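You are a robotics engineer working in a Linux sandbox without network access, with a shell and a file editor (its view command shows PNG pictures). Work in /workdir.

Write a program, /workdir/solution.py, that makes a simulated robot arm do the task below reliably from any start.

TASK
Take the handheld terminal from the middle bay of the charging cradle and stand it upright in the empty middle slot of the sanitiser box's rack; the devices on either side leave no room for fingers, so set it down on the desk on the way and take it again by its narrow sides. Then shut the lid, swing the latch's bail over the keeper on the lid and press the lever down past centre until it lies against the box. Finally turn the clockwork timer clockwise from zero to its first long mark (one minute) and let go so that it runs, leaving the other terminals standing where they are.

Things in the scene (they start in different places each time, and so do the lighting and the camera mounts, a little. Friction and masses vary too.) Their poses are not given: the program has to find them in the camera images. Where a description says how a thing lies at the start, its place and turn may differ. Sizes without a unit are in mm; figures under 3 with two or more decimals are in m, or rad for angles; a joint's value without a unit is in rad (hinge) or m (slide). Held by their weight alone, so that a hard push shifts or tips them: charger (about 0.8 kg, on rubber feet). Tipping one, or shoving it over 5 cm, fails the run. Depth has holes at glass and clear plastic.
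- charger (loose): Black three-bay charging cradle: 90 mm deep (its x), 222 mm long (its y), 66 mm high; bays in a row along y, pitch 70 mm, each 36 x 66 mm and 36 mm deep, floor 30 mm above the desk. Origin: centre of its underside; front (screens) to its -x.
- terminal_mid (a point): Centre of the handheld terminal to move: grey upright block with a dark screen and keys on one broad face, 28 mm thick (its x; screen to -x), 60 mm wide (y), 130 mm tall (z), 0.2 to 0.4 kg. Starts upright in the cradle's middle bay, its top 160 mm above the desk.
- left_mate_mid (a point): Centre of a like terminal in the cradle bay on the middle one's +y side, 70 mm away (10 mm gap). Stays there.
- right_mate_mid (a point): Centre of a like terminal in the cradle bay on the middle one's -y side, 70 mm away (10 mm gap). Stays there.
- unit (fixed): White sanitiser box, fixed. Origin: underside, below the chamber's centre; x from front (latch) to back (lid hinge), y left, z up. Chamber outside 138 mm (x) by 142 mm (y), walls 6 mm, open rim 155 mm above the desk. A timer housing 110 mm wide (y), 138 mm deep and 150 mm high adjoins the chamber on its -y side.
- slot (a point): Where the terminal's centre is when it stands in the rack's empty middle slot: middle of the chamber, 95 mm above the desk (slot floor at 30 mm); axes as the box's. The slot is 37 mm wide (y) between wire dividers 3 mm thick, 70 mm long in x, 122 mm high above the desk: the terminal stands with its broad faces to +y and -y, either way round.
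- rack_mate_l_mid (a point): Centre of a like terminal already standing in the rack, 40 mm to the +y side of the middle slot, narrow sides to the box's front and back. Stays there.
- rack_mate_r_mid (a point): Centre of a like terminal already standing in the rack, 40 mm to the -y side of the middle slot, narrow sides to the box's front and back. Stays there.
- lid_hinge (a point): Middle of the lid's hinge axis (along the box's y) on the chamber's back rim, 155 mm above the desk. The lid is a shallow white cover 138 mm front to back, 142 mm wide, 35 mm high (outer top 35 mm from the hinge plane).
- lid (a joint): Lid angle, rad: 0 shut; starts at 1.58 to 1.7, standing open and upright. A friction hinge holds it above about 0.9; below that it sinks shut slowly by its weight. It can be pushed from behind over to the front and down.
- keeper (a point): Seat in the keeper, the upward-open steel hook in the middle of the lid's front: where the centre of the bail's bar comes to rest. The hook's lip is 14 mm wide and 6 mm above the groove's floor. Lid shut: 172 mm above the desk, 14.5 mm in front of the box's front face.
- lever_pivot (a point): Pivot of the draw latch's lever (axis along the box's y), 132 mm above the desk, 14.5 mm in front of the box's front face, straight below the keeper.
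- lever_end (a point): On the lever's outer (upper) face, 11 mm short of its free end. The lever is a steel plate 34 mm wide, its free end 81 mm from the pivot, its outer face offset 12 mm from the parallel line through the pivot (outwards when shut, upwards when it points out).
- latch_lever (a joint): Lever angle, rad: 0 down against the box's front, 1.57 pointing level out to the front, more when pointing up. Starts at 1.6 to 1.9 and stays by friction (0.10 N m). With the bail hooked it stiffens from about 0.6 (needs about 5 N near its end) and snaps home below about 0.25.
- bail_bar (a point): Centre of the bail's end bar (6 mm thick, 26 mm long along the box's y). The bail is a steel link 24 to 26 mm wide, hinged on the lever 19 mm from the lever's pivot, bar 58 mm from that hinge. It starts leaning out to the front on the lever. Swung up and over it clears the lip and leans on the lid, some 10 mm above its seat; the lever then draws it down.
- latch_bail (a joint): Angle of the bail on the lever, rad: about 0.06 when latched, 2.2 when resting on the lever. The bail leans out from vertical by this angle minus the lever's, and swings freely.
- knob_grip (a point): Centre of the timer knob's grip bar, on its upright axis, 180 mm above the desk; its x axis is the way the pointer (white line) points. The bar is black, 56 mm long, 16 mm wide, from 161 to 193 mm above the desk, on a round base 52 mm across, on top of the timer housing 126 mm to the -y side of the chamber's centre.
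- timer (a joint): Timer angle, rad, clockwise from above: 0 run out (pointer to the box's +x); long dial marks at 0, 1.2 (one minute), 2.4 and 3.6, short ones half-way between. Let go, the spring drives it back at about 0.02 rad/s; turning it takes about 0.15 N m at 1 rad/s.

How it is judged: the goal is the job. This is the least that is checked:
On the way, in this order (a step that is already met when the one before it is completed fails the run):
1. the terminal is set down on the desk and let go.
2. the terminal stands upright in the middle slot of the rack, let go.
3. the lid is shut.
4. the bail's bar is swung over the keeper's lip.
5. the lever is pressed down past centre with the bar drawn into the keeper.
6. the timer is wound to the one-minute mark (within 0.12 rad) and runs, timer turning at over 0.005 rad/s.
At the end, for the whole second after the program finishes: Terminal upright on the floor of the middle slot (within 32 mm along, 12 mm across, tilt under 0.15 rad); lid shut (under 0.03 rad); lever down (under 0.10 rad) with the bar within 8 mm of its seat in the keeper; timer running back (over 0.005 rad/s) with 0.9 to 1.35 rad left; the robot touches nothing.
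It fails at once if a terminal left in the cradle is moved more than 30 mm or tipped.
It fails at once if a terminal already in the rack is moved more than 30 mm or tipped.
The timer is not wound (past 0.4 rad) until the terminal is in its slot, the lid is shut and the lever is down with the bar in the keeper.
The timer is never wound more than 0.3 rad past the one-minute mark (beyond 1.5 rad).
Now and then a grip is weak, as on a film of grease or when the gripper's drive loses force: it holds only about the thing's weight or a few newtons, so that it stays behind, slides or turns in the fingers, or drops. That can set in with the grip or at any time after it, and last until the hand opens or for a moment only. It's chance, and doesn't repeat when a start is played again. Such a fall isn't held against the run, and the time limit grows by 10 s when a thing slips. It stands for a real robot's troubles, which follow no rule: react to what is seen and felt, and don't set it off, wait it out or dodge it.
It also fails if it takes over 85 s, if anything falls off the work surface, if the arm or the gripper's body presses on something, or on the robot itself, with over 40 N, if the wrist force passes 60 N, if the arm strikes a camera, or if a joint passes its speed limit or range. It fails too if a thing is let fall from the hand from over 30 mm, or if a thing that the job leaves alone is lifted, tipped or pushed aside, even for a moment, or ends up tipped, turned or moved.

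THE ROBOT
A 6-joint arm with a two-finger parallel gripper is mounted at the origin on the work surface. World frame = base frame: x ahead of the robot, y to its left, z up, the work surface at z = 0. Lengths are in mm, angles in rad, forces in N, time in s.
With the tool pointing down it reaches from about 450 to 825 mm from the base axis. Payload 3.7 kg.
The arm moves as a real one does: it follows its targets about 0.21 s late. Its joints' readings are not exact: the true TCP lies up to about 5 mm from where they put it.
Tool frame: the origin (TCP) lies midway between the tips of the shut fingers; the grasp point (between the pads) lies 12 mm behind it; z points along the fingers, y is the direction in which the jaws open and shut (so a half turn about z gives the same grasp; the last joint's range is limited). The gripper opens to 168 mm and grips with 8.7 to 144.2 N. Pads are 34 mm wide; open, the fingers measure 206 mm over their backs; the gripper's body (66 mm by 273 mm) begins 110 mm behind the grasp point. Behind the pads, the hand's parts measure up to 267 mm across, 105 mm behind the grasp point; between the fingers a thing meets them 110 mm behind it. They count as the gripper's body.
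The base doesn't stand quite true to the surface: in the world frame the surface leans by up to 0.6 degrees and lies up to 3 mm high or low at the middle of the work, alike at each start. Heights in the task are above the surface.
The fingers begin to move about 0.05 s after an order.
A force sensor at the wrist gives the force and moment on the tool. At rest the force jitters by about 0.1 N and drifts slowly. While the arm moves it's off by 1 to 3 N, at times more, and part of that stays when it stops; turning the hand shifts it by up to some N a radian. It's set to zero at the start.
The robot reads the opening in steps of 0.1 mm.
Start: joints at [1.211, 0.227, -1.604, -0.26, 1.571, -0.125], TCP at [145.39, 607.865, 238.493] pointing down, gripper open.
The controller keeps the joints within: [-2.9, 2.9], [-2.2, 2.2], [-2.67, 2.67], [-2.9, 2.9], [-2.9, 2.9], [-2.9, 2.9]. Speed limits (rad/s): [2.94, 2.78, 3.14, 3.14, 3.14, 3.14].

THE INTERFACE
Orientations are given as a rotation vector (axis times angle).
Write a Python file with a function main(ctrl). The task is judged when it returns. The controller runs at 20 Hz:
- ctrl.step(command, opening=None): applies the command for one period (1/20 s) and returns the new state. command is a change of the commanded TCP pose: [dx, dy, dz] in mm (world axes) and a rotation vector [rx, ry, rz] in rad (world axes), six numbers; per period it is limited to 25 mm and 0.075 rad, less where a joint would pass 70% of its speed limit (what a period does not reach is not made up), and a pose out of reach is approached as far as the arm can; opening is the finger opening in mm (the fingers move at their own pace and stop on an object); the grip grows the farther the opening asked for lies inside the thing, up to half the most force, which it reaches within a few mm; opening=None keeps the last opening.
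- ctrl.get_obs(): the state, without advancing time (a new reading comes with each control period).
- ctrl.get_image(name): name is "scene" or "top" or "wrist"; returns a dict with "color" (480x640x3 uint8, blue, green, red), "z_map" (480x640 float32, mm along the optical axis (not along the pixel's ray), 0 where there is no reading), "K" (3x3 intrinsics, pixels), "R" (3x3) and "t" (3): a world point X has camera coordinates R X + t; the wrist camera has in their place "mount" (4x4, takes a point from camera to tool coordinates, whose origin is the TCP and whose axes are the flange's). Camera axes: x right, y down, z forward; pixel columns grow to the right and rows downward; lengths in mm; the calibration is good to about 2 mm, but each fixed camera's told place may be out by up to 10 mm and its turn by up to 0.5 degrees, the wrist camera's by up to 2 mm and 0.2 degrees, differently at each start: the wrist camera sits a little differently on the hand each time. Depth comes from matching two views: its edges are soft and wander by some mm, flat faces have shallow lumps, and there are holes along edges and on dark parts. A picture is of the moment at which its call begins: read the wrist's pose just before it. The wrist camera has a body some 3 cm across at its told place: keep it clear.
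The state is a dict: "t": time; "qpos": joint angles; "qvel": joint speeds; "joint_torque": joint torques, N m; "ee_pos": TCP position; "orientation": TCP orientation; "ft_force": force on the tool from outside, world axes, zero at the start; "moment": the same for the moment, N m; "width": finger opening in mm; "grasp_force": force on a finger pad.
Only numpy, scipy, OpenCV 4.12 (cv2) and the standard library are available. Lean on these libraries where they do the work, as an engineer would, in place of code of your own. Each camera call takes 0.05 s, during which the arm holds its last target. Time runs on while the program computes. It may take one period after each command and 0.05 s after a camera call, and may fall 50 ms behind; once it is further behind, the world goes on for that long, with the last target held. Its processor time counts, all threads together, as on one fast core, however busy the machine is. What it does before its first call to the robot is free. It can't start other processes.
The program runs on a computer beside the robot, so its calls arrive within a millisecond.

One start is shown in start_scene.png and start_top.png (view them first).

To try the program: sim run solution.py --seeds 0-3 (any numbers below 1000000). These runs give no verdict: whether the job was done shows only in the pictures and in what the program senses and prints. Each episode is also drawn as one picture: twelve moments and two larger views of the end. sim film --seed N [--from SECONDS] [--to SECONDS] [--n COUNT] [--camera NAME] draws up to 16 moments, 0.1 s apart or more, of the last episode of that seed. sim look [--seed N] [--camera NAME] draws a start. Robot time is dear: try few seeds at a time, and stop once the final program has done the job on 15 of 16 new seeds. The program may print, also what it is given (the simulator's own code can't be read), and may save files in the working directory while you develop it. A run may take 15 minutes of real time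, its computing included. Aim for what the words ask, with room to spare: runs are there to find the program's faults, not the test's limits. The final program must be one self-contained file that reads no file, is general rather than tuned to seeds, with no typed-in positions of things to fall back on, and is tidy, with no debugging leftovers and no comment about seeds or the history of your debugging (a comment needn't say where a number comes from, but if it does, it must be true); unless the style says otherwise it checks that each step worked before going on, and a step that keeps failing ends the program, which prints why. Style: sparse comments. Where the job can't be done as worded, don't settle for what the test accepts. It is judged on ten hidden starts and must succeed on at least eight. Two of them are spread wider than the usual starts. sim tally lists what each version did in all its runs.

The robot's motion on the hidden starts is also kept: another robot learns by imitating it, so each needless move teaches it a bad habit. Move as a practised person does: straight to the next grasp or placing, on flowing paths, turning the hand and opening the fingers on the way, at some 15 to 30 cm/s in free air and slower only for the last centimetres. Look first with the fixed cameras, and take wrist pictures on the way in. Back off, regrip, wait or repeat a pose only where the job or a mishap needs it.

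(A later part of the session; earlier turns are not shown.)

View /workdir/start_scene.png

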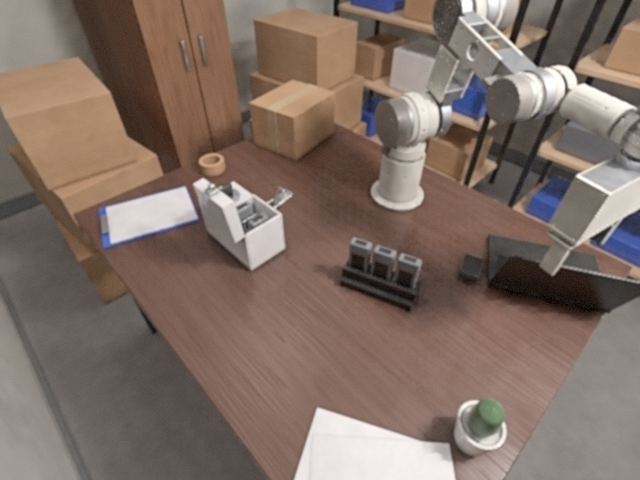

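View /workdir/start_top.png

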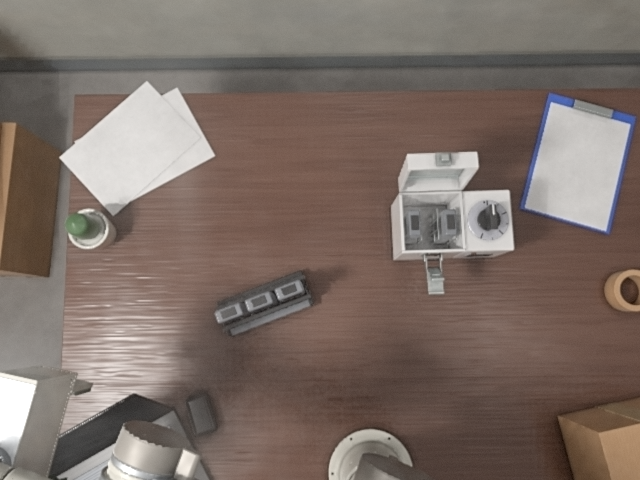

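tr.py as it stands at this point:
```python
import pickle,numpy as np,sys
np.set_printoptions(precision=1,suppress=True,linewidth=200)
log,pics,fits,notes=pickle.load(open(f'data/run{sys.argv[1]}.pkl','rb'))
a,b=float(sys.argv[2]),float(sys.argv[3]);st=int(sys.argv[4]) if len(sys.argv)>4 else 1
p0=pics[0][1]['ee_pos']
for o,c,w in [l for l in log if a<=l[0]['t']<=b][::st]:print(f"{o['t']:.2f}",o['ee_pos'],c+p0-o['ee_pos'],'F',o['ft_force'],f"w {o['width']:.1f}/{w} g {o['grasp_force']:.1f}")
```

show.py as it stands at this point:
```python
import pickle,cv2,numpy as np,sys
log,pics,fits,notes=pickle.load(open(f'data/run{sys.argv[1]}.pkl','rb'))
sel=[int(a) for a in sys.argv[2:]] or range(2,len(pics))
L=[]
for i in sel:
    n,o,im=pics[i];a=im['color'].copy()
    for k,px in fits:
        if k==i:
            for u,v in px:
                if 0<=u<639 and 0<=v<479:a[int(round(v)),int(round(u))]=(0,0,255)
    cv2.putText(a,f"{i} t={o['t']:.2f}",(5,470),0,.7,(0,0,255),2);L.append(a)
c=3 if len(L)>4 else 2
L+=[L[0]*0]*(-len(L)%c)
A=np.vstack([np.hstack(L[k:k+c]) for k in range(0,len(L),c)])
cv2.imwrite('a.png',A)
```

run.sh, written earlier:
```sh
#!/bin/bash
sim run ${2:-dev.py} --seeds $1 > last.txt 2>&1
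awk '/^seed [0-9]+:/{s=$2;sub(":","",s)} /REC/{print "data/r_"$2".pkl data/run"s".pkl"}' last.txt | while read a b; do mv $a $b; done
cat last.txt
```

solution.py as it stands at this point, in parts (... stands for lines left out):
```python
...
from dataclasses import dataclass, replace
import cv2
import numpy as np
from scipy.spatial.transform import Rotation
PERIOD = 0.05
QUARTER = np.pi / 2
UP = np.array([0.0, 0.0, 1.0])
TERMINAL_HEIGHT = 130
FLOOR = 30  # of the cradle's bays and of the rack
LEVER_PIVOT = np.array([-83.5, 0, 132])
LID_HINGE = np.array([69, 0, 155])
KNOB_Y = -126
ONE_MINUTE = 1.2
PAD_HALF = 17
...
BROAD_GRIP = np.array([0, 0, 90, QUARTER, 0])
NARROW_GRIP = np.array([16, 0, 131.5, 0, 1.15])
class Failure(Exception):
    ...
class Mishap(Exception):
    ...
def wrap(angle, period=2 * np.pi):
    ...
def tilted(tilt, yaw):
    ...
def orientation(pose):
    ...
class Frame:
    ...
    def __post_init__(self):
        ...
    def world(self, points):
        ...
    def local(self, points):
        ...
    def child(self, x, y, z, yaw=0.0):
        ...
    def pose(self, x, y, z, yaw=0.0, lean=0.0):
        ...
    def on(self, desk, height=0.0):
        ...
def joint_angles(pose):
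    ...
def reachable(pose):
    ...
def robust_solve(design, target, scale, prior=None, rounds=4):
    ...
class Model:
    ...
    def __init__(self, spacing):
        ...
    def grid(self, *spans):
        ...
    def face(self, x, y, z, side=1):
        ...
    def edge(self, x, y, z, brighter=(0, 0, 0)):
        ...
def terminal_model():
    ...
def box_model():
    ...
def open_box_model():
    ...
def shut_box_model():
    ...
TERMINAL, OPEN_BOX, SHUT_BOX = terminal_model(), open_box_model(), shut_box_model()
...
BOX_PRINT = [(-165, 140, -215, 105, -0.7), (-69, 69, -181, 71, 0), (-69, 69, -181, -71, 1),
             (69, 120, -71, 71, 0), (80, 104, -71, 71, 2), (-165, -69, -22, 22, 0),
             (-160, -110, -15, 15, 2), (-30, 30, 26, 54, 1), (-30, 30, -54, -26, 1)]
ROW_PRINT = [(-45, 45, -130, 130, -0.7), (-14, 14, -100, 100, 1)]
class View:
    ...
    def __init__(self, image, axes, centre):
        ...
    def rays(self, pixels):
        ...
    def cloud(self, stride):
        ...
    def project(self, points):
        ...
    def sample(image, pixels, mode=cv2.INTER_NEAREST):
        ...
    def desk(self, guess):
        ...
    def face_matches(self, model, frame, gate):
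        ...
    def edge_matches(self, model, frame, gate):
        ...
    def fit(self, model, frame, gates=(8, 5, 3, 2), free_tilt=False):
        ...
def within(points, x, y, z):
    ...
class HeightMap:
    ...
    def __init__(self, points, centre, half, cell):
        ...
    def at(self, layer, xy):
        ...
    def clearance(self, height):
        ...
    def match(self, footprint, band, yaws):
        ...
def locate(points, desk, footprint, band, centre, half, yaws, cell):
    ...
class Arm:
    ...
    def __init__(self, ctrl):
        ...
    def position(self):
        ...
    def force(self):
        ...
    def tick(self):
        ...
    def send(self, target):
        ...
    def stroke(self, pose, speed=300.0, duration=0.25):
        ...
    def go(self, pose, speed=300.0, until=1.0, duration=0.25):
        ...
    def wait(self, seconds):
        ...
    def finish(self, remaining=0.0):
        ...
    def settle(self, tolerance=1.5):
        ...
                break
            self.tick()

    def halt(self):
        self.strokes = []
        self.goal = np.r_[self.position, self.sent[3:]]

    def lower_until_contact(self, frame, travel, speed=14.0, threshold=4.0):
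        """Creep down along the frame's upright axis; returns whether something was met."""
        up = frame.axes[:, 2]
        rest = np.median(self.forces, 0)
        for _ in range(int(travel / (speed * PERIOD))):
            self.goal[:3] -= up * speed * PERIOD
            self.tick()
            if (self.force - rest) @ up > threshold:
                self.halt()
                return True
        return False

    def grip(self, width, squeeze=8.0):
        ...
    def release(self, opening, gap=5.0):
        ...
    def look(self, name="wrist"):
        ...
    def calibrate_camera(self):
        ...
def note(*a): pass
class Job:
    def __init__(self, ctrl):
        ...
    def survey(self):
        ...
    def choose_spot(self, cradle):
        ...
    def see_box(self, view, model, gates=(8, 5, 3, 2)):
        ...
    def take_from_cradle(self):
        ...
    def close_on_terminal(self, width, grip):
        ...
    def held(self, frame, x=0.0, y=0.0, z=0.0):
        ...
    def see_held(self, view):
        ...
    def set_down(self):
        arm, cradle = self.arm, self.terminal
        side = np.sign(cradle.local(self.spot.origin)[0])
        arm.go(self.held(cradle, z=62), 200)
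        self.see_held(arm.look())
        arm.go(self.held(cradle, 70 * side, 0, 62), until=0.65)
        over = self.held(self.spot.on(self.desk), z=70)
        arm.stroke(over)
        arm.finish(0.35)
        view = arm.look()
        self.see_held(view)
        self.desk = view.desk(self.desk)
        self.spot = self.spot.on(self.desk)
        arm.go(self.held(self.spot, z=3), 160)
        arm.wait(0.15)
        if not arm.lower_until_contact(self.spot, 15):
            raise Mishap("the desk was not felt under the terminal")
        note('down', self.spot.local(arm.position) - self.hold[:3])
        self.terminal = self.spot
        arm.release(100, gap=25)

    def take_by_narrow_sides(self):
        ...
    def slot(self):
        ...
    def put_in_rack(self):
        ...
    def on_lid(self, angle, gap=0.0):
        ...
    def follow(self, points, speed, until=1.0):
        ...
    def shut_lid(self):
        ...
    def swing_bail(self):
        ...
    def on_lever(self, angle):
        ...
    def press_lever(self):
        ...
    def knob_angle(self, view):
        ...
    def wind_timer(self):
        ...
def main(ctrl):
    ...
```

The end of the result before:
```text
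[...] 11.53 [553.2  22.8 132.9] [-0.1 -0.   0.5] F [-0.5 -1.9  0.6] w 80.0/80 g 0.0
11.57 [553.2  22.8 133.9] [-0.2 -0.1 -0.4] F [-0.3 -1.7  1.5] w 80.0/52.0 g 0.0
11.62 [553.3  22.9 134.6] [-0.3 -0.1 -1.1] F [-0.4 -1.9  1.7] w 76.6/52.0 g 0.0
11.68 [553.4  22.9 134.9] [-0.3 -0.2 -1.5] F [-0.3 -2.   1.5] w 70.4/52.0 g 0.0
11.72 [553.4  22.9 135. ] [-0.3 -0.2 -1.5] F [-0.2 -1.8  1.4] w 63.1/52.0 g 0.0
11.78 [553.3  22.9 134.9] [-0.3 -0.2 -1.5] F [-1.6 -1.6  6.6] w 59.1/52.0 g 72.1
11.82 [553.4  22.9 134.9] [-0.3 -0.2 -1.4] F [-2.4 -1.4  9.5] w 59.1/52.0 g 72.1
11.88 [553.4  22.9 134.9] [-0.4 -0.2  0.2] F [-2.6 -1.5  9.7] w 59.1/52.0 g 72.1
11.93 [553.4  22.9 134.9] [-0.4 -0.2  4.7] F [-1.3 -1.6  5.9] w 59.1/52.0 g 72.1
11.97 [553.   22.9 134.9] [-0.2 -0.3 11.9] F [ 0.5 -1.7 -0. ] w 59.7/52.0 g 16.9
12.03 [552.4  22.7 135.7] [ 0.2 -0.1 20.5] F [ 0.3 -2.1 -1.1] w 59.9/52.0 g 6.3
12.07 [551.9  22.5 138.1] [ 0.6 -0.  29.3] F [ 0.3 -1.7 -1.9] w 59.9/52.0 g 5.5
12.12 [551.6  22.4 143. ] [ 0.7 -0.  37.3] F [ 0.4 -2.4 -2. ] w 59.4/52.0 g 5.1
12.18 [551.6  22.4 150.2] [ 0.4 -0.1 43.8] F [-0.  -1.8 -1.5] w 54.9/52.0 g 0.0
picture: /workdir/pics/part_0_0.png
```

```bash
cd /workdir; cat > v6.py <<'E'
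import pickle,numpy as np
np.set_printoptions(precision=3,suppress=True,linewidth=220)
log,pics,fits,notes=pickle.load(open('data/run0.pkl','rb'))
t=np.array([l[0]['t'] for l in log]);P=np.array([l[0]['ee_pos'] for l in log]);C=np.array([l[1] for l in log])+pics[0][1]['ee_pos']
T=np.arange(t[0],t[-1],.05);idx=np.searchsorted(t,T+1e-3)-1;Cg=C[idx];Pg=np.stack([np.interp(T,t,P[:,k]) for k in range(3)],1)
N=24
for k in range(3):
    d=np.diff(Cg[:,k],prepend=Cg[0,k]);A=np.stack([np.r_[np.zeros(j),d[:len(d)-j]] for j in range(N)],1);b=Cg[:,k]-Pg[:,k]
    h=np.linalg.solve(A.T@A+3*np.eye(N),A.T@b);print(1-h,np.std(A@h-b))
E
python3 v6.py; python3 tr.py 0 3.5 4.7; python3 tr.py 0 7.3 8.1;python3 tr.py 0 8.9 11 2
```

```text
[-0.066  0.042  0.219  0.549  0.753  0.814  0.847  0.88   0.929  0.995  1.022  1.019  0.992  0.976  0.983  0.997  1.014  1.018  1.012  1.001  0.994  0.993  0.994  1.014] 0.8128905802249341
[-0.116 -0.016  0.198  0.492  0.727  0.861  0.916  0.935  0.94   0.942  0.959  0.989  1.019  1.037  1.039  1.032  1.018  1.004  0.995  0.993  0.993  0.983  0.974  0.941] 0.6127593316457212
[-0.073 -0.012  0.133  0.405  0.673  0.857  0.94   0.972  0.969  0.97   0.988  0.969  0.951  0.954  0.98   1.007  1.018  1.005  0.997  0.99   0.995  0.982  0.992  0.99 ] 1.3338360569416763
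3.52 [591.8 332.3 199.1] [ -2.3  -3.2 -43.8] F [-0.   0.  -0.3] w 50.1/50 g 0.0
3.58 [591.4 331.7 188.7] [ -2.2  -3.1 -42.5] F [-0.3 -0.5 -0.1] w 49.9/50 g 0.0
3.62 [590.9 331.2 178.2] [ -2.   -2.9 -39.8] F [-1.3 -0.4 -1.5] w 49.9/50 g 0.0
3.67 [590.4 330.6 168. ] [ -1.7  -2.6 -35.7] F [-1.6 -0.6 -0.5] w 49.9/50 g 0.0
3.73 [589.9 330.  158.3] [ -1.3  -2.2 -30.3] F [-1.7 -0.2 -0.7] w 49.9/50 g 0.0
3.77 [589.3 329.5 149.4] [ -0.8  -1.8 -23.5] F [-0.6 -0.6 -0.7] w 49.9/50 g 0.0
3.83 [588.7 329.  141.9] [ -0.2  -1.3 -16. ] F [ 0.1 -0.3 -1.3] w 49.9/50 g 0.0
3.88 [588.1 328.6 135.9] [  0.4  -0.9 -10. ] F [-0.3  0.3 -1.6] w 49.9/50 g 0.0
3.92 [587.8 328.3 131.7] [ 0.7 -0.6 -5.8] F [-1.3  0.1 -2.1] w 49.9/50 g 0.0
3.98 [587.8 328.2 129.4] [ 0.6 -0.5 -3.6] F [-1.1 -0.2 -1.4] w 49.9/50 g 0.0
4.03 [588.2 328.2 128.6] [ 0.3 -0.5 -2.7] F [-0.9  0.3 -0.7] w 49.9/50 g 0.0
4.08 [588.6 328.3 128.4] [-0.1 -0.6 -2.5] F [-0.6  0.   0. ] w 49.9/50 g 0.0
4.12 [588.9 328.3 128.5] [-0.5 -0.6 -2.6] F [-0.7 -0.1  0. ] w 49.9/50 g 0.0
4.17 [589.1 328.3 128.5] [-0.6 -0.6 -2.6] F [-0.7  0.   0.2] w 49.9/50 g 0.0
4.22 [589.1 328.3 128.3] [-0.6 -0.6 -2.4] F [-0.6 -0.1  0.2] w 49.9/50 g 0.0
4.28 [589.  328.2 128. ] [-0.5 -0.5 -2.1] F [-0.6  0.   0.2] w 49.9/50 g 0.0
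4.33 [588.9 328.1 127.6] [-0.4 -0.4 -1.7] F [-0.8  0.1 -0.2] w 49.9/20.0 g 0.0
4.38 [588.8 328.  127.3] [-0.3 -0.4 -1.4] F [-0.9  0.2 -0.2] w 46.6/20.0 g 0.0
4.42 [588.8 328.  127. ] [-0.3 -0.3 -1.1] F [-0.9  0.1 -0.3] w 40.3/20.0 g 0.0
4.47 [588.7 328.  126.8] [-0.2 -0.3 -0.9] F [-0.6  0.3 -0.3] w 33.1/20.0 g 0.0
4.53 [588.7 327.9 126.7] [-0.2 -0.3 -0.8] F [-1.7 -0.4  1.6] w 27.7/20.0 g 72.0
4.58 [588.7 327.9 126.7] [-0.2 -0.3 -0.8] F [-1.6 -0.4  1.9] w 27.7/20.0 g 72.0
4.62 [588.7 327.9 126.7] [-0.2 -0.3  1.1] F [-1.7 -0.5  2. ] w 27.7/20.0 g 72.0
4.67 [588.7 327.9 126.7] [-0.3 -0.3  6.4] F [-1.7 -0.3  1.9] w 27.7/20.0 g 72.0
7.33 [550.9  75.8 168.2] [  3.1 -22.2  -2.6] F [ 1.9 -0.8 -2.7] w 27.7/20.0 g 72.0
7.42 [552.4  64.5 167.5] [  2.3 -16.9  -5. ] F [ 0.4 -1.5 -2.4] w 27.7/20.0 g 72.0
7.47 [553.  60. 167.] [  2.4 -17.1 -12. ] F [ 0.5 -0.9 -2.4] w 27.7/20.0 g 72.0
7.53 [553.9  56.1 166.3] [  1.9 -15.5 -17.8] F [ 1.  -0.5 -1.7] w 27.7/20.0 g 72.0
7.58 [555.   52.1 164.4] [  1.  -13.3 -23.4] F [ 1.6 -0.9 -1.7] w 27.7/20.0 g 72.0
7.62 [555.8  48.2 160.8] [  0.4 -10.5 -27.8] F [ 0.8 -1.5 -1.7] w 27.7/20.0 g 72.0
7.67 [556.3  44.8 155.5] [  0.   -7.5 -30.6] F [ 0.2 -1.9 -1.6] w 27.7/20.0 g 72.0
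7.72 [556.5  42.1 149.1] [ -0.2  -4.8 -31.8] F [ 0.4 -1.3 -2.5] w 27.7/20.0 g 72.1
7.78 [556.7  40.2 141.8] [ -0.3  -2.8 -31.6] F [ 0.8 -1.7 -2.3] w 27.7/20.0 g 72.1
7.83 [556.6  39.  134.2] [ -0.2  -1.5 -29.9] F [ 1.4 -1.1 -3. ] w 27.7/20.0 g 72.1
7.88 [556.5  38.3 126.5] [ -0.1  -0.8 -26.6] F [ 1.3 -0.8 -2.4] w 27.7/20.0 g 72.1
7.92 [556.3  37.9 119.1] [  0.2  -0.5 -21.8] F [ 0.8 -0.2 -2.3] w 27.7/20.0 g 72.1
7.97 [555.9  37.8 112.4] [  0.5  -0.3 -15.6] F [ 0.5 -1.5 -3.9] w 27.7/20.0 g 72.1
8.03 [555.5  37.7 106.7] [ 0.9 -0.3 -9.9] F [ 0.9 -1.2 -4.9] w 27.7/20.0 g 72.1
8.07 [555.2  37.7 102.4] [ 1.3 -0.3 -5.7] F [ 0.7 -0.7 -4.7] w 27.7/20.0 g 72.1
8.93 [556.3  37.7  92.6] [ 0.8 -0.1  1.2] F [ 0.6 -1.3  0.1] w 60.0/100 g 0.0
9.03 [556.8  37.7  93.6] [ 0.2 -0.2  0.4] F [ 1.  -1.5  0.5] w 75.6/100 g 0.0
9.12 [557.5  37.6  94.5] [-0.5 -0.4  0.3] F [ 1.4 -1.5  0.4] w 91.1/100 g 0.0
9.22 [558.1  37.4  95.3] [-1.3 -0.6  0.6] F [ 1.3 -1.6 -0.3] w 98.8/100 g 0.0
9.32 [557.9  36.9  95.8] [-1.2 -0.8  1.6] F [ 1.6 -1.4 -0.2] w 99.9/100 g 0.0
9.43 [558.   36.3  97.1] [-1.5 -0.9  2.2] F [ 1.4 -1.5  0.8] w 100.0/100 g 0.0
9.53 [558.1  35.4  98.7] [-1.8 -0.8  2.7] F [ 1.1 -1.6 -0.8] w 100.0/100 g 0.0
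9.62 [558.3  34.4 101.2] [-2.3 -0.8  2.5] F [ 2.2 -2.1  0.9] w 100.0/100 g 0.0
9.72 [558.2  33.3 103.4] [-2.4 -0.7  2.9] F [ 0.5 -2.2 -0.2] w 100.0/100 g 0.0
9.82 [557.6  32.2 105.2] [-2.1 -0.7  3.8] F [ 1.1 -2.   0.4] w 100.0/100 g 0.0
9.93 [556.6  31.2 106.8] [-1.5 -0.7  5. ] F [ 0.1 -1.8 -0.1] w 100.0/100 g 0.0
10.03 [555.5  30.1 108.2] [-0.6 -0.8  6.3] F [ 0.6 -0.8 -0.3] w 100.0/100 g 0.0
10.12 [553.6  29.1 109.1] [ 1.  -0.8  8.3] F [-0.1 -1.6 -0.1] w 100.0/100 g 0.0
10.22 [552.6  28.1 110.7] [ 1.7 -1.   9.3] F [-1.5 -1.2  1. ] w 100.0/100 g 0.0
10.32 [552.1  27.5 112.8] [ 1.9 -1.2  9.4] F [ 0.3 -2.   0.3] w 100.0/100 g 0.0
10.43 [552.5  27.4 115.7] [ 1.3 -1.8  8.3] F [ 0.2 -1.3  0.9] w 100.0/100 g 0.0
10.53 [553.1  27.1 118.7] [ 0.6 -2.2  6.9] F [-0.  -1.8  1.1] w 100.0/100 g 0.0
10.62 [553.7  26.5 121.9] [-0.3 -2.2  5.2] F [ 0.6 -2.2  1.1] w 100.0/100 g 0.0
10.72 [554.1  25.9 124.3] [-0.8 -2.2  4.3] F [ 0.3 -2.1  1.2] w 100.0/100 g 0.0
10.82 [554.3  25.3 126.2] [-1.1 -2.2  3.9] F [-0.4 -2.7  0.7] w 100.0/100 g 0.0
10.93 [554.4  24.7 128. ] [-1.4 -2.2  3.6] F [ 0.  -2.4  0.6] w 100.0/100 g 0.0
```

```bash
cd /workdir; python3 - <<'E'
s=open('solution.py').read()
s=s.replace("speed=14.0, threshold=4.0","speed=8.0, threshold=4.0").replace("self.held(self.spot, z=3), 160","self.held(self.spot, z=1.5), 160").replace("z=3), 130","z=1.5), 130")
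open('solution.py','w').write(s)
E
./run.sh 0; python3 show.py 0
```

View /workdir/a.png

```text
seed 0: ran (21.12 s, 0.12 s of it while the program computed)
  peaks (forces smoothed over 0.04 s; joint_speed as a share of its limit): {'wrist_N': 8.07, 'joint_speed': 0.57}
  printed:
    numpy/_core/fromnumeric.py:3860: RuntimeWarning: Mean of empty slice.
      return _methods._mean(a, axis=axis, dtype=dtype,
    numpy/_core/_methods.py:136: RuntimeWarning: invalid value encountered in divide
      ret = um.true_divide(
    0.00 == survey
    0.00 box F([ 593.  -165.    -2.7],-0.221,[ 0.008 -0.005]) 0.898
    0.00 row F([596. 324.   1.],0.337,[ 0.008 -0.005]) 0.711 F([ 592.1 -161.8   -2.1],-0.201,[ 0.008 -0.005])
    0.00 spot F([564.  34.   0.],-1.772,[0. 0.]) [ 0.118 -0.335  1.028]
    0.00 == take_from_cradle
    2.92 cradle 0.720 [ -4.915  11.759 -23.904] [ 0.263 -5.1   29.927] -0.003 177 38
    4.52 hold [ 0.294  0.18  90.831  1.571  0.   ] 27.740 72.041
    4.52 == set_down
    4.97 inhand [ -0.1    -0.199 129.193] [-0.002 -0.006] 0.001 182 38
    7.27 inhand [ -0.052  -0.172 129.113] [-0.009  0.   ] -0.004 184 38
    8.57 down [-0.238  0.319  0.16 ]
    8.87 == take_by_narrow_sides
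    11.02 standing [-1.354  0.431 -0.746] 0.009 273 38
    11.12 seebox [ 3.789 -5.02   0.349] 0.001 472 202 F([ 588.1 -163.     0.3],-0.200,[ 0.009 -0.017])
    11.77 hold [ 15.75    0.273 132.955   0.      1.15 ] 59.130 72.098
    11.77 == put_in_rack
    12.52 inhand [  0.315   0.236 130.151] [ 0.012 -0.013] -0.002 242 38
    12.52 seebox [0.4   0.135 1.503] -0.001 317 140 F([ 588.5 -162.9    1.9],-0.201,[ 0.009 -0.017])
    13.02 inhand [  0.247   0.228 130.225] [ 0.003 -0.012] -0.012 242 38
    13.02 seebox [ 2.256  0.775 -0.504] -0.005 221 50 F([ 590.8 -162.6    1.4],-0.206,[ 0.009 -0.017])
    15.37 seated [-0.168  0.138 -0.142]
    15.87 inslot [  0.028   0.285 130.097] [-0.013  0.006] 200 38
    15.87 == shut_lid
    19.77 == swing_bail
    19.77 seebox [-1.25   0.233  0.694] 0.002 250 77 F([ 589.7 -162.2    2.1],-0.204,[ 0.009 -0.011])
    19.77 lid 3050 189.746 0 [nan nan nan]
    19.77 lever nan [nan  0. nan] 193.526
    Traceback (most recent call last):
      File "/workdir/dev.py", line 23, in main
        try:S.main(r)
            ~~~~~~^^^
      File "solution.py", line 798, in main
        step()
        ~~~~^^
      File "solution.py", line 739, in swing_bail
        arm.go(box.pose(bar[0] - PAD_HALF - 12, 0, bar[2] - 8), 200, until=0.8)
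        ~~~~~~^^^^^^^^^^^^^^^^^^^^^^^^^^^^^^^^^^^^^^^^^^^^^^^^^^^^^^^^^^^^^^^^^
      File "solution.py", line 418, in go
        self.wait(until * self.stroke(pose, speed, duration))
        ~~~~~~~~~^^^^^^^^^^^^^^^^^^^^^^^^^^^^^^^^^^^^^^^^^^^^
      File "solution.py", line 423, in wait
        self.tick()
        ~~~~~~~~~^^
      File "solution.py", line 384, in tick
        self.send(target)
        ~~~~~~~~~^^^^^^^^
      File "solution.py", line 402, in send
        self.obs = self.ctrl.step(np.r_[target[:3] - self.sent[:3], turn], self.opening)
                   ~~~~~~~~~~~~~~^^^^^^^^^^^^^^^^^^^^^^^^^^^^^^^^^^^^^^^^^^^^^^^^^^^^^^^
      File "/workdir/dev.py", line 11, in step
        s.o=o=s.c.step(c,w);s.cmd=s.cmd+c[:3];s.log.append((o,s.cmd,w));s.t=o['t'];return o
              ~~~~~~~~^^^^^
    ValueError: expected 6 finite numbers
    REC ab7918 19.7667
seed 0 drawn, picture: /workdir/pics/film_11_0.png
1 run
```

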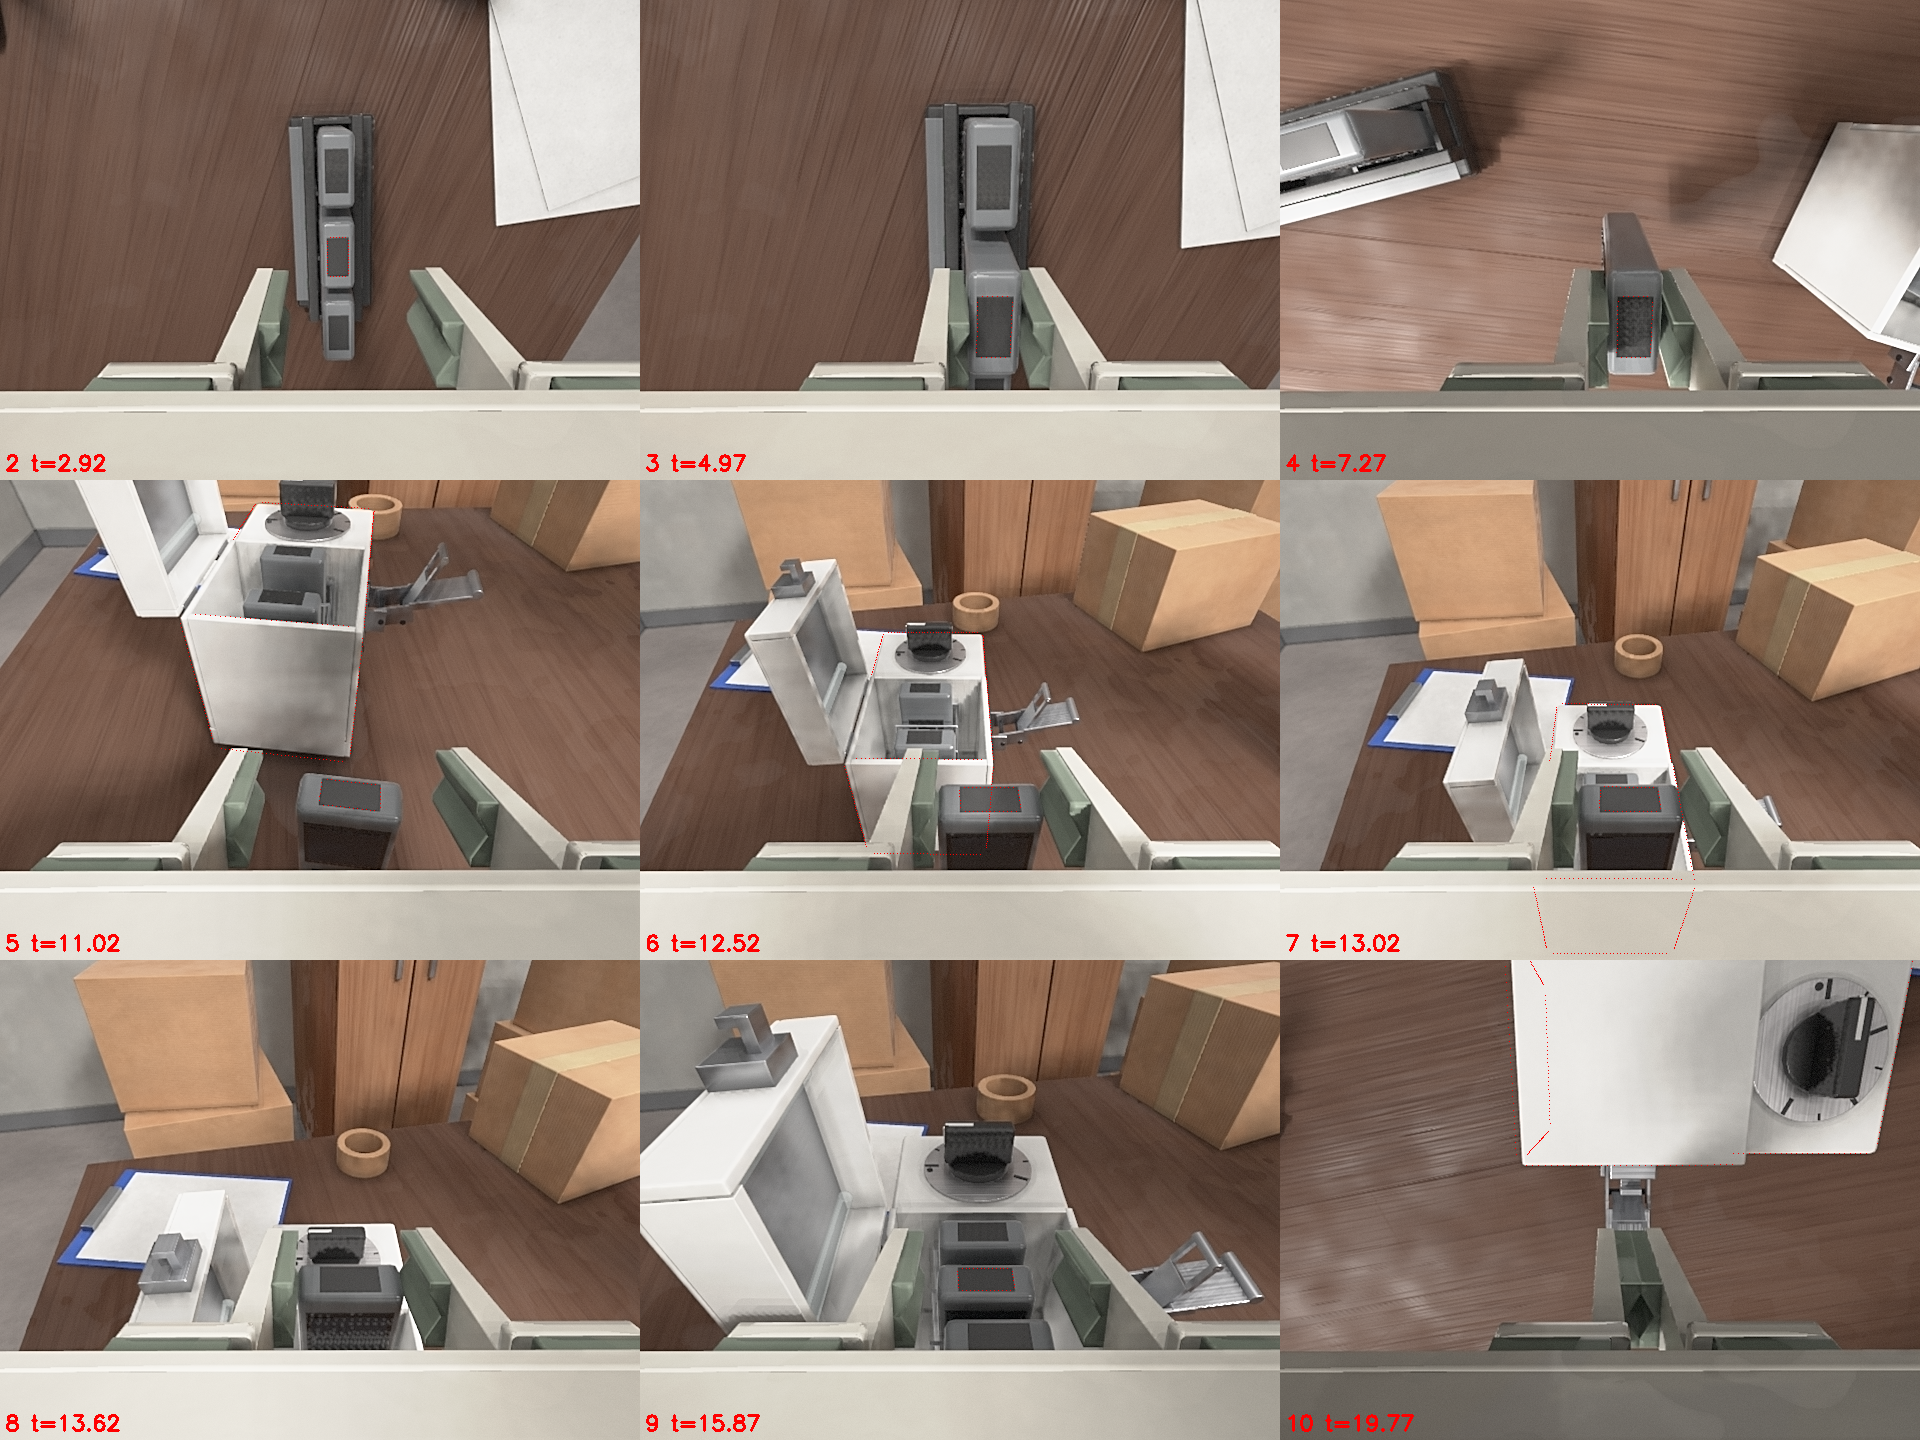

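```bash
cd /workdir; wc -l solution.py; cat > v7.py <<'E'
import pickle,cv2,numpy as np,sys,re
import solution as S
log,pics,fits,notes=pickle.load(open(f'data/run{sys.argv[1]}.pkl','rb'))
def view(i):
    n,o,im=pics[i];h=S.Rotation.from_rotvec(o['orientation']).as_matrix();m=im['mount']
    return S.View(im,h@m[:3,:3],o['ee_pos']+h@m[:3,3])
t=[t for _,t in notes if t.startswith('seebox')][0];x=[float(a) for a in re.findall(r'-?\d+\.?\d*',t[t.index('F('):])]
box=S.Frame(np.array(x[:3]),x[3],np.array(x[4:]))
L=[]
for a in sys.argv[2:]:
    i=int(a[:-1]);v=view(i);d=v.desk(S.Frame(np.zeros(3),0,np.zeros(2)))
    b=v.fit(S.OPEN_BOX if a[-1]=='o' else S.SHUT_BOX,box.on(d))[0]
    P=S.within(b.local(v.cloud(1)),(-180,-50),(-19,19),(40,210))
    c=np.full((850,650,3),255,'u1')
    for k in range(-200,220,10):
        col=(210,210,210) if k%50 else (120,120,120)
        cv2.line(c,(5*(k+180),0),(5*(k+180),850),col);cv2.line(c,(0,5*(210-k)),(650,5*(210-k)),col)
    for p in P:cv2.circle(c,(int(5*(p[0]+180)),int(5*(210-p[2]))),1,(0,0,200) if abs(p[1])<8 else (200,100,0),-1)
    for p in((-83.5,132),(-83.5,172)):cv2.circle(c,(int(5*(p[0]+180)),int(5*(210-p[1]))),6,(0,150,0),2)
    L.append(c)
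cv2.imwrite('a.png',np.hstack(L))
E
python3 v7.py 0 5o 9o 10s; python3 tr.py 0 13.6 19.8 2
```

View /workdir/a.png

```text
800 solution.py
13.62 [ 583.3 -178.5  289.5] [ -0.2  -1.9 -26.8] F [-0.8 -1.5 -2.2] w 59.1/52.0 g 72.1
13.77 [ 583.  -178.8  271.1] [  0.2  -1.5 -15.9] F [-1.  -1.8 -2. ] w 59.1/52.0 g 72.1
13.87 [ 583.5 -179.2  263.8] [ -0.2  -1.1 -16.3] F [-0.7 -1.7 -1.4] w 59.1/52.0 g 72.1
13.97 [ 583.9 -179.5  256.8] [ -0.3  -0.6 -19.6] F [-1.  -1.7 -0.2] w 59.1/52.0 g 72.1
14.07 [ 584.  -179.7  248.1] [ -0.3  -0.3 -23. ] F [-0.2 -1.  -0.3] w 59.1/52.0 g 72.1
14.17 [ 584.1 -179.7  237.4] [ -0.1  -0.2 -25.1] F [-0.4 -1.2 -0.5] w 59.1/52.0 g 72.1
14.27 [ 584.1 -179.7  225.2] [  0.1  -0.1 -25.8] F [-0.4 -2.5 -1.7] w 59.1/52.0 g 72.1
14.37 [ 584.2 -179.7  212.6] [  0.2   0.  -25.1] F [-0.5 -1.7 -1.5] w 59.1/52.0 g 72.1
14.47 [ 584.3 -179.7  200.1] [  0.2   0.1 -22.7] F [ 0.  -1.6 -1.2] w 59.1/52.0 g 72.1
14.57 [ 584.4 -179.7  188.5] [  0.3   0.2 -18.6] F [-0.2 -2.2 -1.7] w 59.1/52.0 g 72.1
14.67 [ 584.4 -179.7  178.7] [  0.4   0.2 -12.7] F [-0.4 -1.8 -2.1] w 59.1/52.0 g 72.1
14.77 [ 584.4 -179.7  171.7] [ 0.4  0.2 -6. ] F [-0.3 -1.5 -1.9] w 59.1/52.0 g 72.1
14.87 [ 584.5 -179.7  168.1] [ 0.3  0.2 -2.5] F [-0.6 -1.9 -2.7] w 59.1/52.0 g 72.1
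14.97 [ 584.8 -179.7  167.3] [-0.   0.2 -2.5] F [-0.4 -1.8 -1.5] w 59.1/52.0 g 72.1
15.07 [ 585.1 -179.6  167.1] [-0.3  0.1 -3. ] F [-0.4 -1.6 -1.1] w 59.1/52.0 g 72.1
15.17 [ 585.1 -179.4  166.2] [-0.3 -0.1 -3. ] F [-0.7 -1.5 -1.3] w 59.1/52.0 g 72.1
15.27 [ 585.  -179.4  165. ] [-0.2 -0.1 -2.6] F [-0.3 -1.7 -1.5] w 59.1/52.0 g 72.1
15.37 [ 585.  -179.4  164. ] [-0.1 -0.1 -2.4] F [-2.3 -2.   3. ] w 59.1/52.0 g 72.1
15.47 [ 585.3 -179.5  163.8] [-0.4  0.2  0.2] F [-0.4 -1.8  0.7] w 62.6/76 g 0.0
15.57 [ 585.2 -179.5  163.7] [-0.   1.2  1.9] F [-0.1 -1.9  1.3] w 73.4/76 g 0.0
15.67 [ 584.3 -179.   163.5] [ 2.3  8.4 12.9] F [-0.  -2.3 -0. ] w 75.6/76 g 0.0
15.77 [ 584.1 -176.1  167.4] [ 4.6 17.2 25.8] F [-0.4 -2.9 -0.6] w 75.9/76 g 0.0
15.87 [ 585.9 -168.8  178. ] [ 5.1 22.2 32.5] F [ 0.1 -2.  -0.7] w 76.1/76 g 0.0
16.02 [ 590.8 -153.6  201. ] [ 6. 23. 40.] F [-0.1 -2.4  1.5] w 72.6/0 g 0.0
16.12 [ 593.2 -143.2  216.6] [ 9.  19.9 45.6] F [ 0.3 -1.8 -0.5] w 59.1/0 g 0.0
16.22 [ 598.5 -132.6  237.7] [ 9.9 17.4 48.3] F [ 1.2 -1.9  0.5] w 43.8/0 g 0.0
16.32 [ 604.3 -123.3  261.2] [ 9.8 15.6 46.9] F [ 1.  -1.4  0.7] w 28.2/0 g 0.0
16.42 [ 610.4 -115.   284.8] [14.5  9.9 38.2] F [-1.2 -2.8  1.8] w 12.6/0 g 0.0
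16.52 [ 618.  -108.3  306. ] [23.  -1.  20.6] F [-1.4  0.8  3. ] w 1.8/0 g 0.0
16.62 [ 629.6 -105.6  320.8] [ 33.3 -11.6   5.5] F [-1.6 -0.7  2.6] w 0.4/0 g 0.0
16.72 [ 645.5 -108.3  326.1] [ 44.4 -18.9  -0.4] F [-1.6  0.9  1.6] w 0.4/0 g 0.0
16.82 [ 666.1 -114.9  326.4] [ 51.8 -22.5  -1.3] F [-0.2 -0.1  2.8] w 0.4/0 g 0.0
16.92 [ 689.9 -123.9  323. ] [ 48.9 -21.2   1.5] F [-0.3 -1.3 -0.4] w 0.4/0 g 0.0
17.02 [ 713.6 -133.7  320.2] [ 33.5 -14.5   4.1] F [ 0.7 -2.4  1.4] w 0.4/0 g 0.0
17.12 [ 731.5 -141.6  318.5] [15.7 -6.7  5.8] F [ 2.  -2.   2.1] w 0.4/0 g 0.0
17.22 [ 740.8 -146.2  319. ] [ 6.5 -2.1  5.3] F [ 1.2 -3.2 -0.2] w 0.4/0 g 0.0
17.32 [ 744.7 -148.   320.9] [ 2.6 -0.3  3.4] F [ 0.  -2.4  0.6] w 0.4/0 g 0.0
17.42 [ 746.5 -148.6  323.9] [0.8 0.3 0.4] F [-0.2 -2.2 -0.2] w 0.4/0 g 0.0
17.52 [ 747.5 -148.9  326.1] [-0.2  0.6 -1.8] F [ 0.7 -1.2 -0.3] w 0.4/0 g 0.0
17.62 [ 748.  -149.   326.5] [-0.8  0.7 -2.3] F [ 1.1 -1.3  0.3] w 0.4/0 g 0.0
17.72 [ 748.4 -148.9  326.5] [-1.1  0.7 -2.2] F [-0.3 -1.6  0.3] w 0.4/0 g 0.0
17.82 [ 748.6 -148.8  326.2] [-2.2 -0.6 -8.9] F [ 1.3 -2.2  0.6] w 0.4/0 g 0.0
17.92 [ 748.8 -148.8  323.7] [ -4.2  -3.1 -22.3] F [ 1.8 -0.7  1.9] w 0.4/0 g 0.0
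18.02 [ 747.9 -149.7  314.3] [ -5.3  -4.9 -30.2] F [ 0.5 -1.   1. ] w 0.4/0 g 0.0
18.12 [ 745.8 -151.5  299.8] [ -6.3  -5.1 -26.5] F [ 1.4 -1.1  0.3] w 0.4/0 g 0.0
18.22 [ 742.7 -153.5  285.5] [-13.7  -4.3 -11.8] F [ 1.1 -2.6 -0.5] w 0.4/0 g 0.0
18.32 [ 736.2 -155.1  275.3] [-26.4  -3.5   1.6] F [ 2.4 -1.1 -1.7] w 0.4/0 g 0.0
18.42 [ 724.5 -156.4  272.7] [-35.9  -1.8   7.5] F [ 1.9 -1.1 -0.7] w 0.4/0 g 0.0
18.52 [ 708.4 -156.2  276.2] [-38.4  -1.1   4.2] F [ 5.3  1.2 -0.7] w 0.4/0 g 1.9
18.62 [ 690.2 -156.2  280.6] [-38.7  -0.4  -2.6] F [4.5 2.  0.6] w 0.4/0 g 1.6
18.72 [ 671.9 -155.8  281.6] [-38.3  -0.   -8.9] F [4.8 1.3 2.1] w 0.4/0 g 1.6
18.82 [ 653.7 -155.2  279.2] [-37.   -0.1 -14.3] F [3.6 2.8 2.7] w 0.4/0 g 1.5
18.92 [ 636.  -154.6  274.1] [-34.8  -0.3 -19.3] F [3.7 1.  2.5] w 0.4/0 g 1.3
19.02 [ 619.2 -154.2  266.4] [-32.   -0.7 -24. ] F [ 2.3 -0.3  1.7] w 0.4/0 g 1.1
19.12 [ 603.7 -154.   256.4] [-28.5  -1.3 -28.2] F [ 0.9 -0.3  3. ] w 0.4/0 g 0.9
19.22 [ 589.8 -154.1  244.2] [-28.1  -0.2 -24.5] F [0.6 0.  2.8] w 0.4/0 g 0.7
19.32 [ 575.9 -153.8  231.3] [-33.6   2.7 -11.7] F [ 1.9 -2.2 -1. ] w 0.4/0 g 0.3
19.42 [ 559.3 -152.   222.4] [-43.5   5.6  -2.6] F [ 2.  -1.6 -2.1] w 0.4/0 g 0.0
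19.52 [ 538.6 -148.9  219.5] [-52.1   7.6   0.7] F [ 2.3 -2.  -0.2] w 0.4/0 g 0.0
19.62 [ 513.7 -145.   220. ] [-54.9   8.4   0.5] F [ 1.8 -0.9 -1. ] w 0.4/0 g 0.0
19.72 [ 486.9 -140.7  221.8] [-49.8   7.9  -1. ] F [-0.3 -1.6  0. ] w 0.4/0 g 0.0
```

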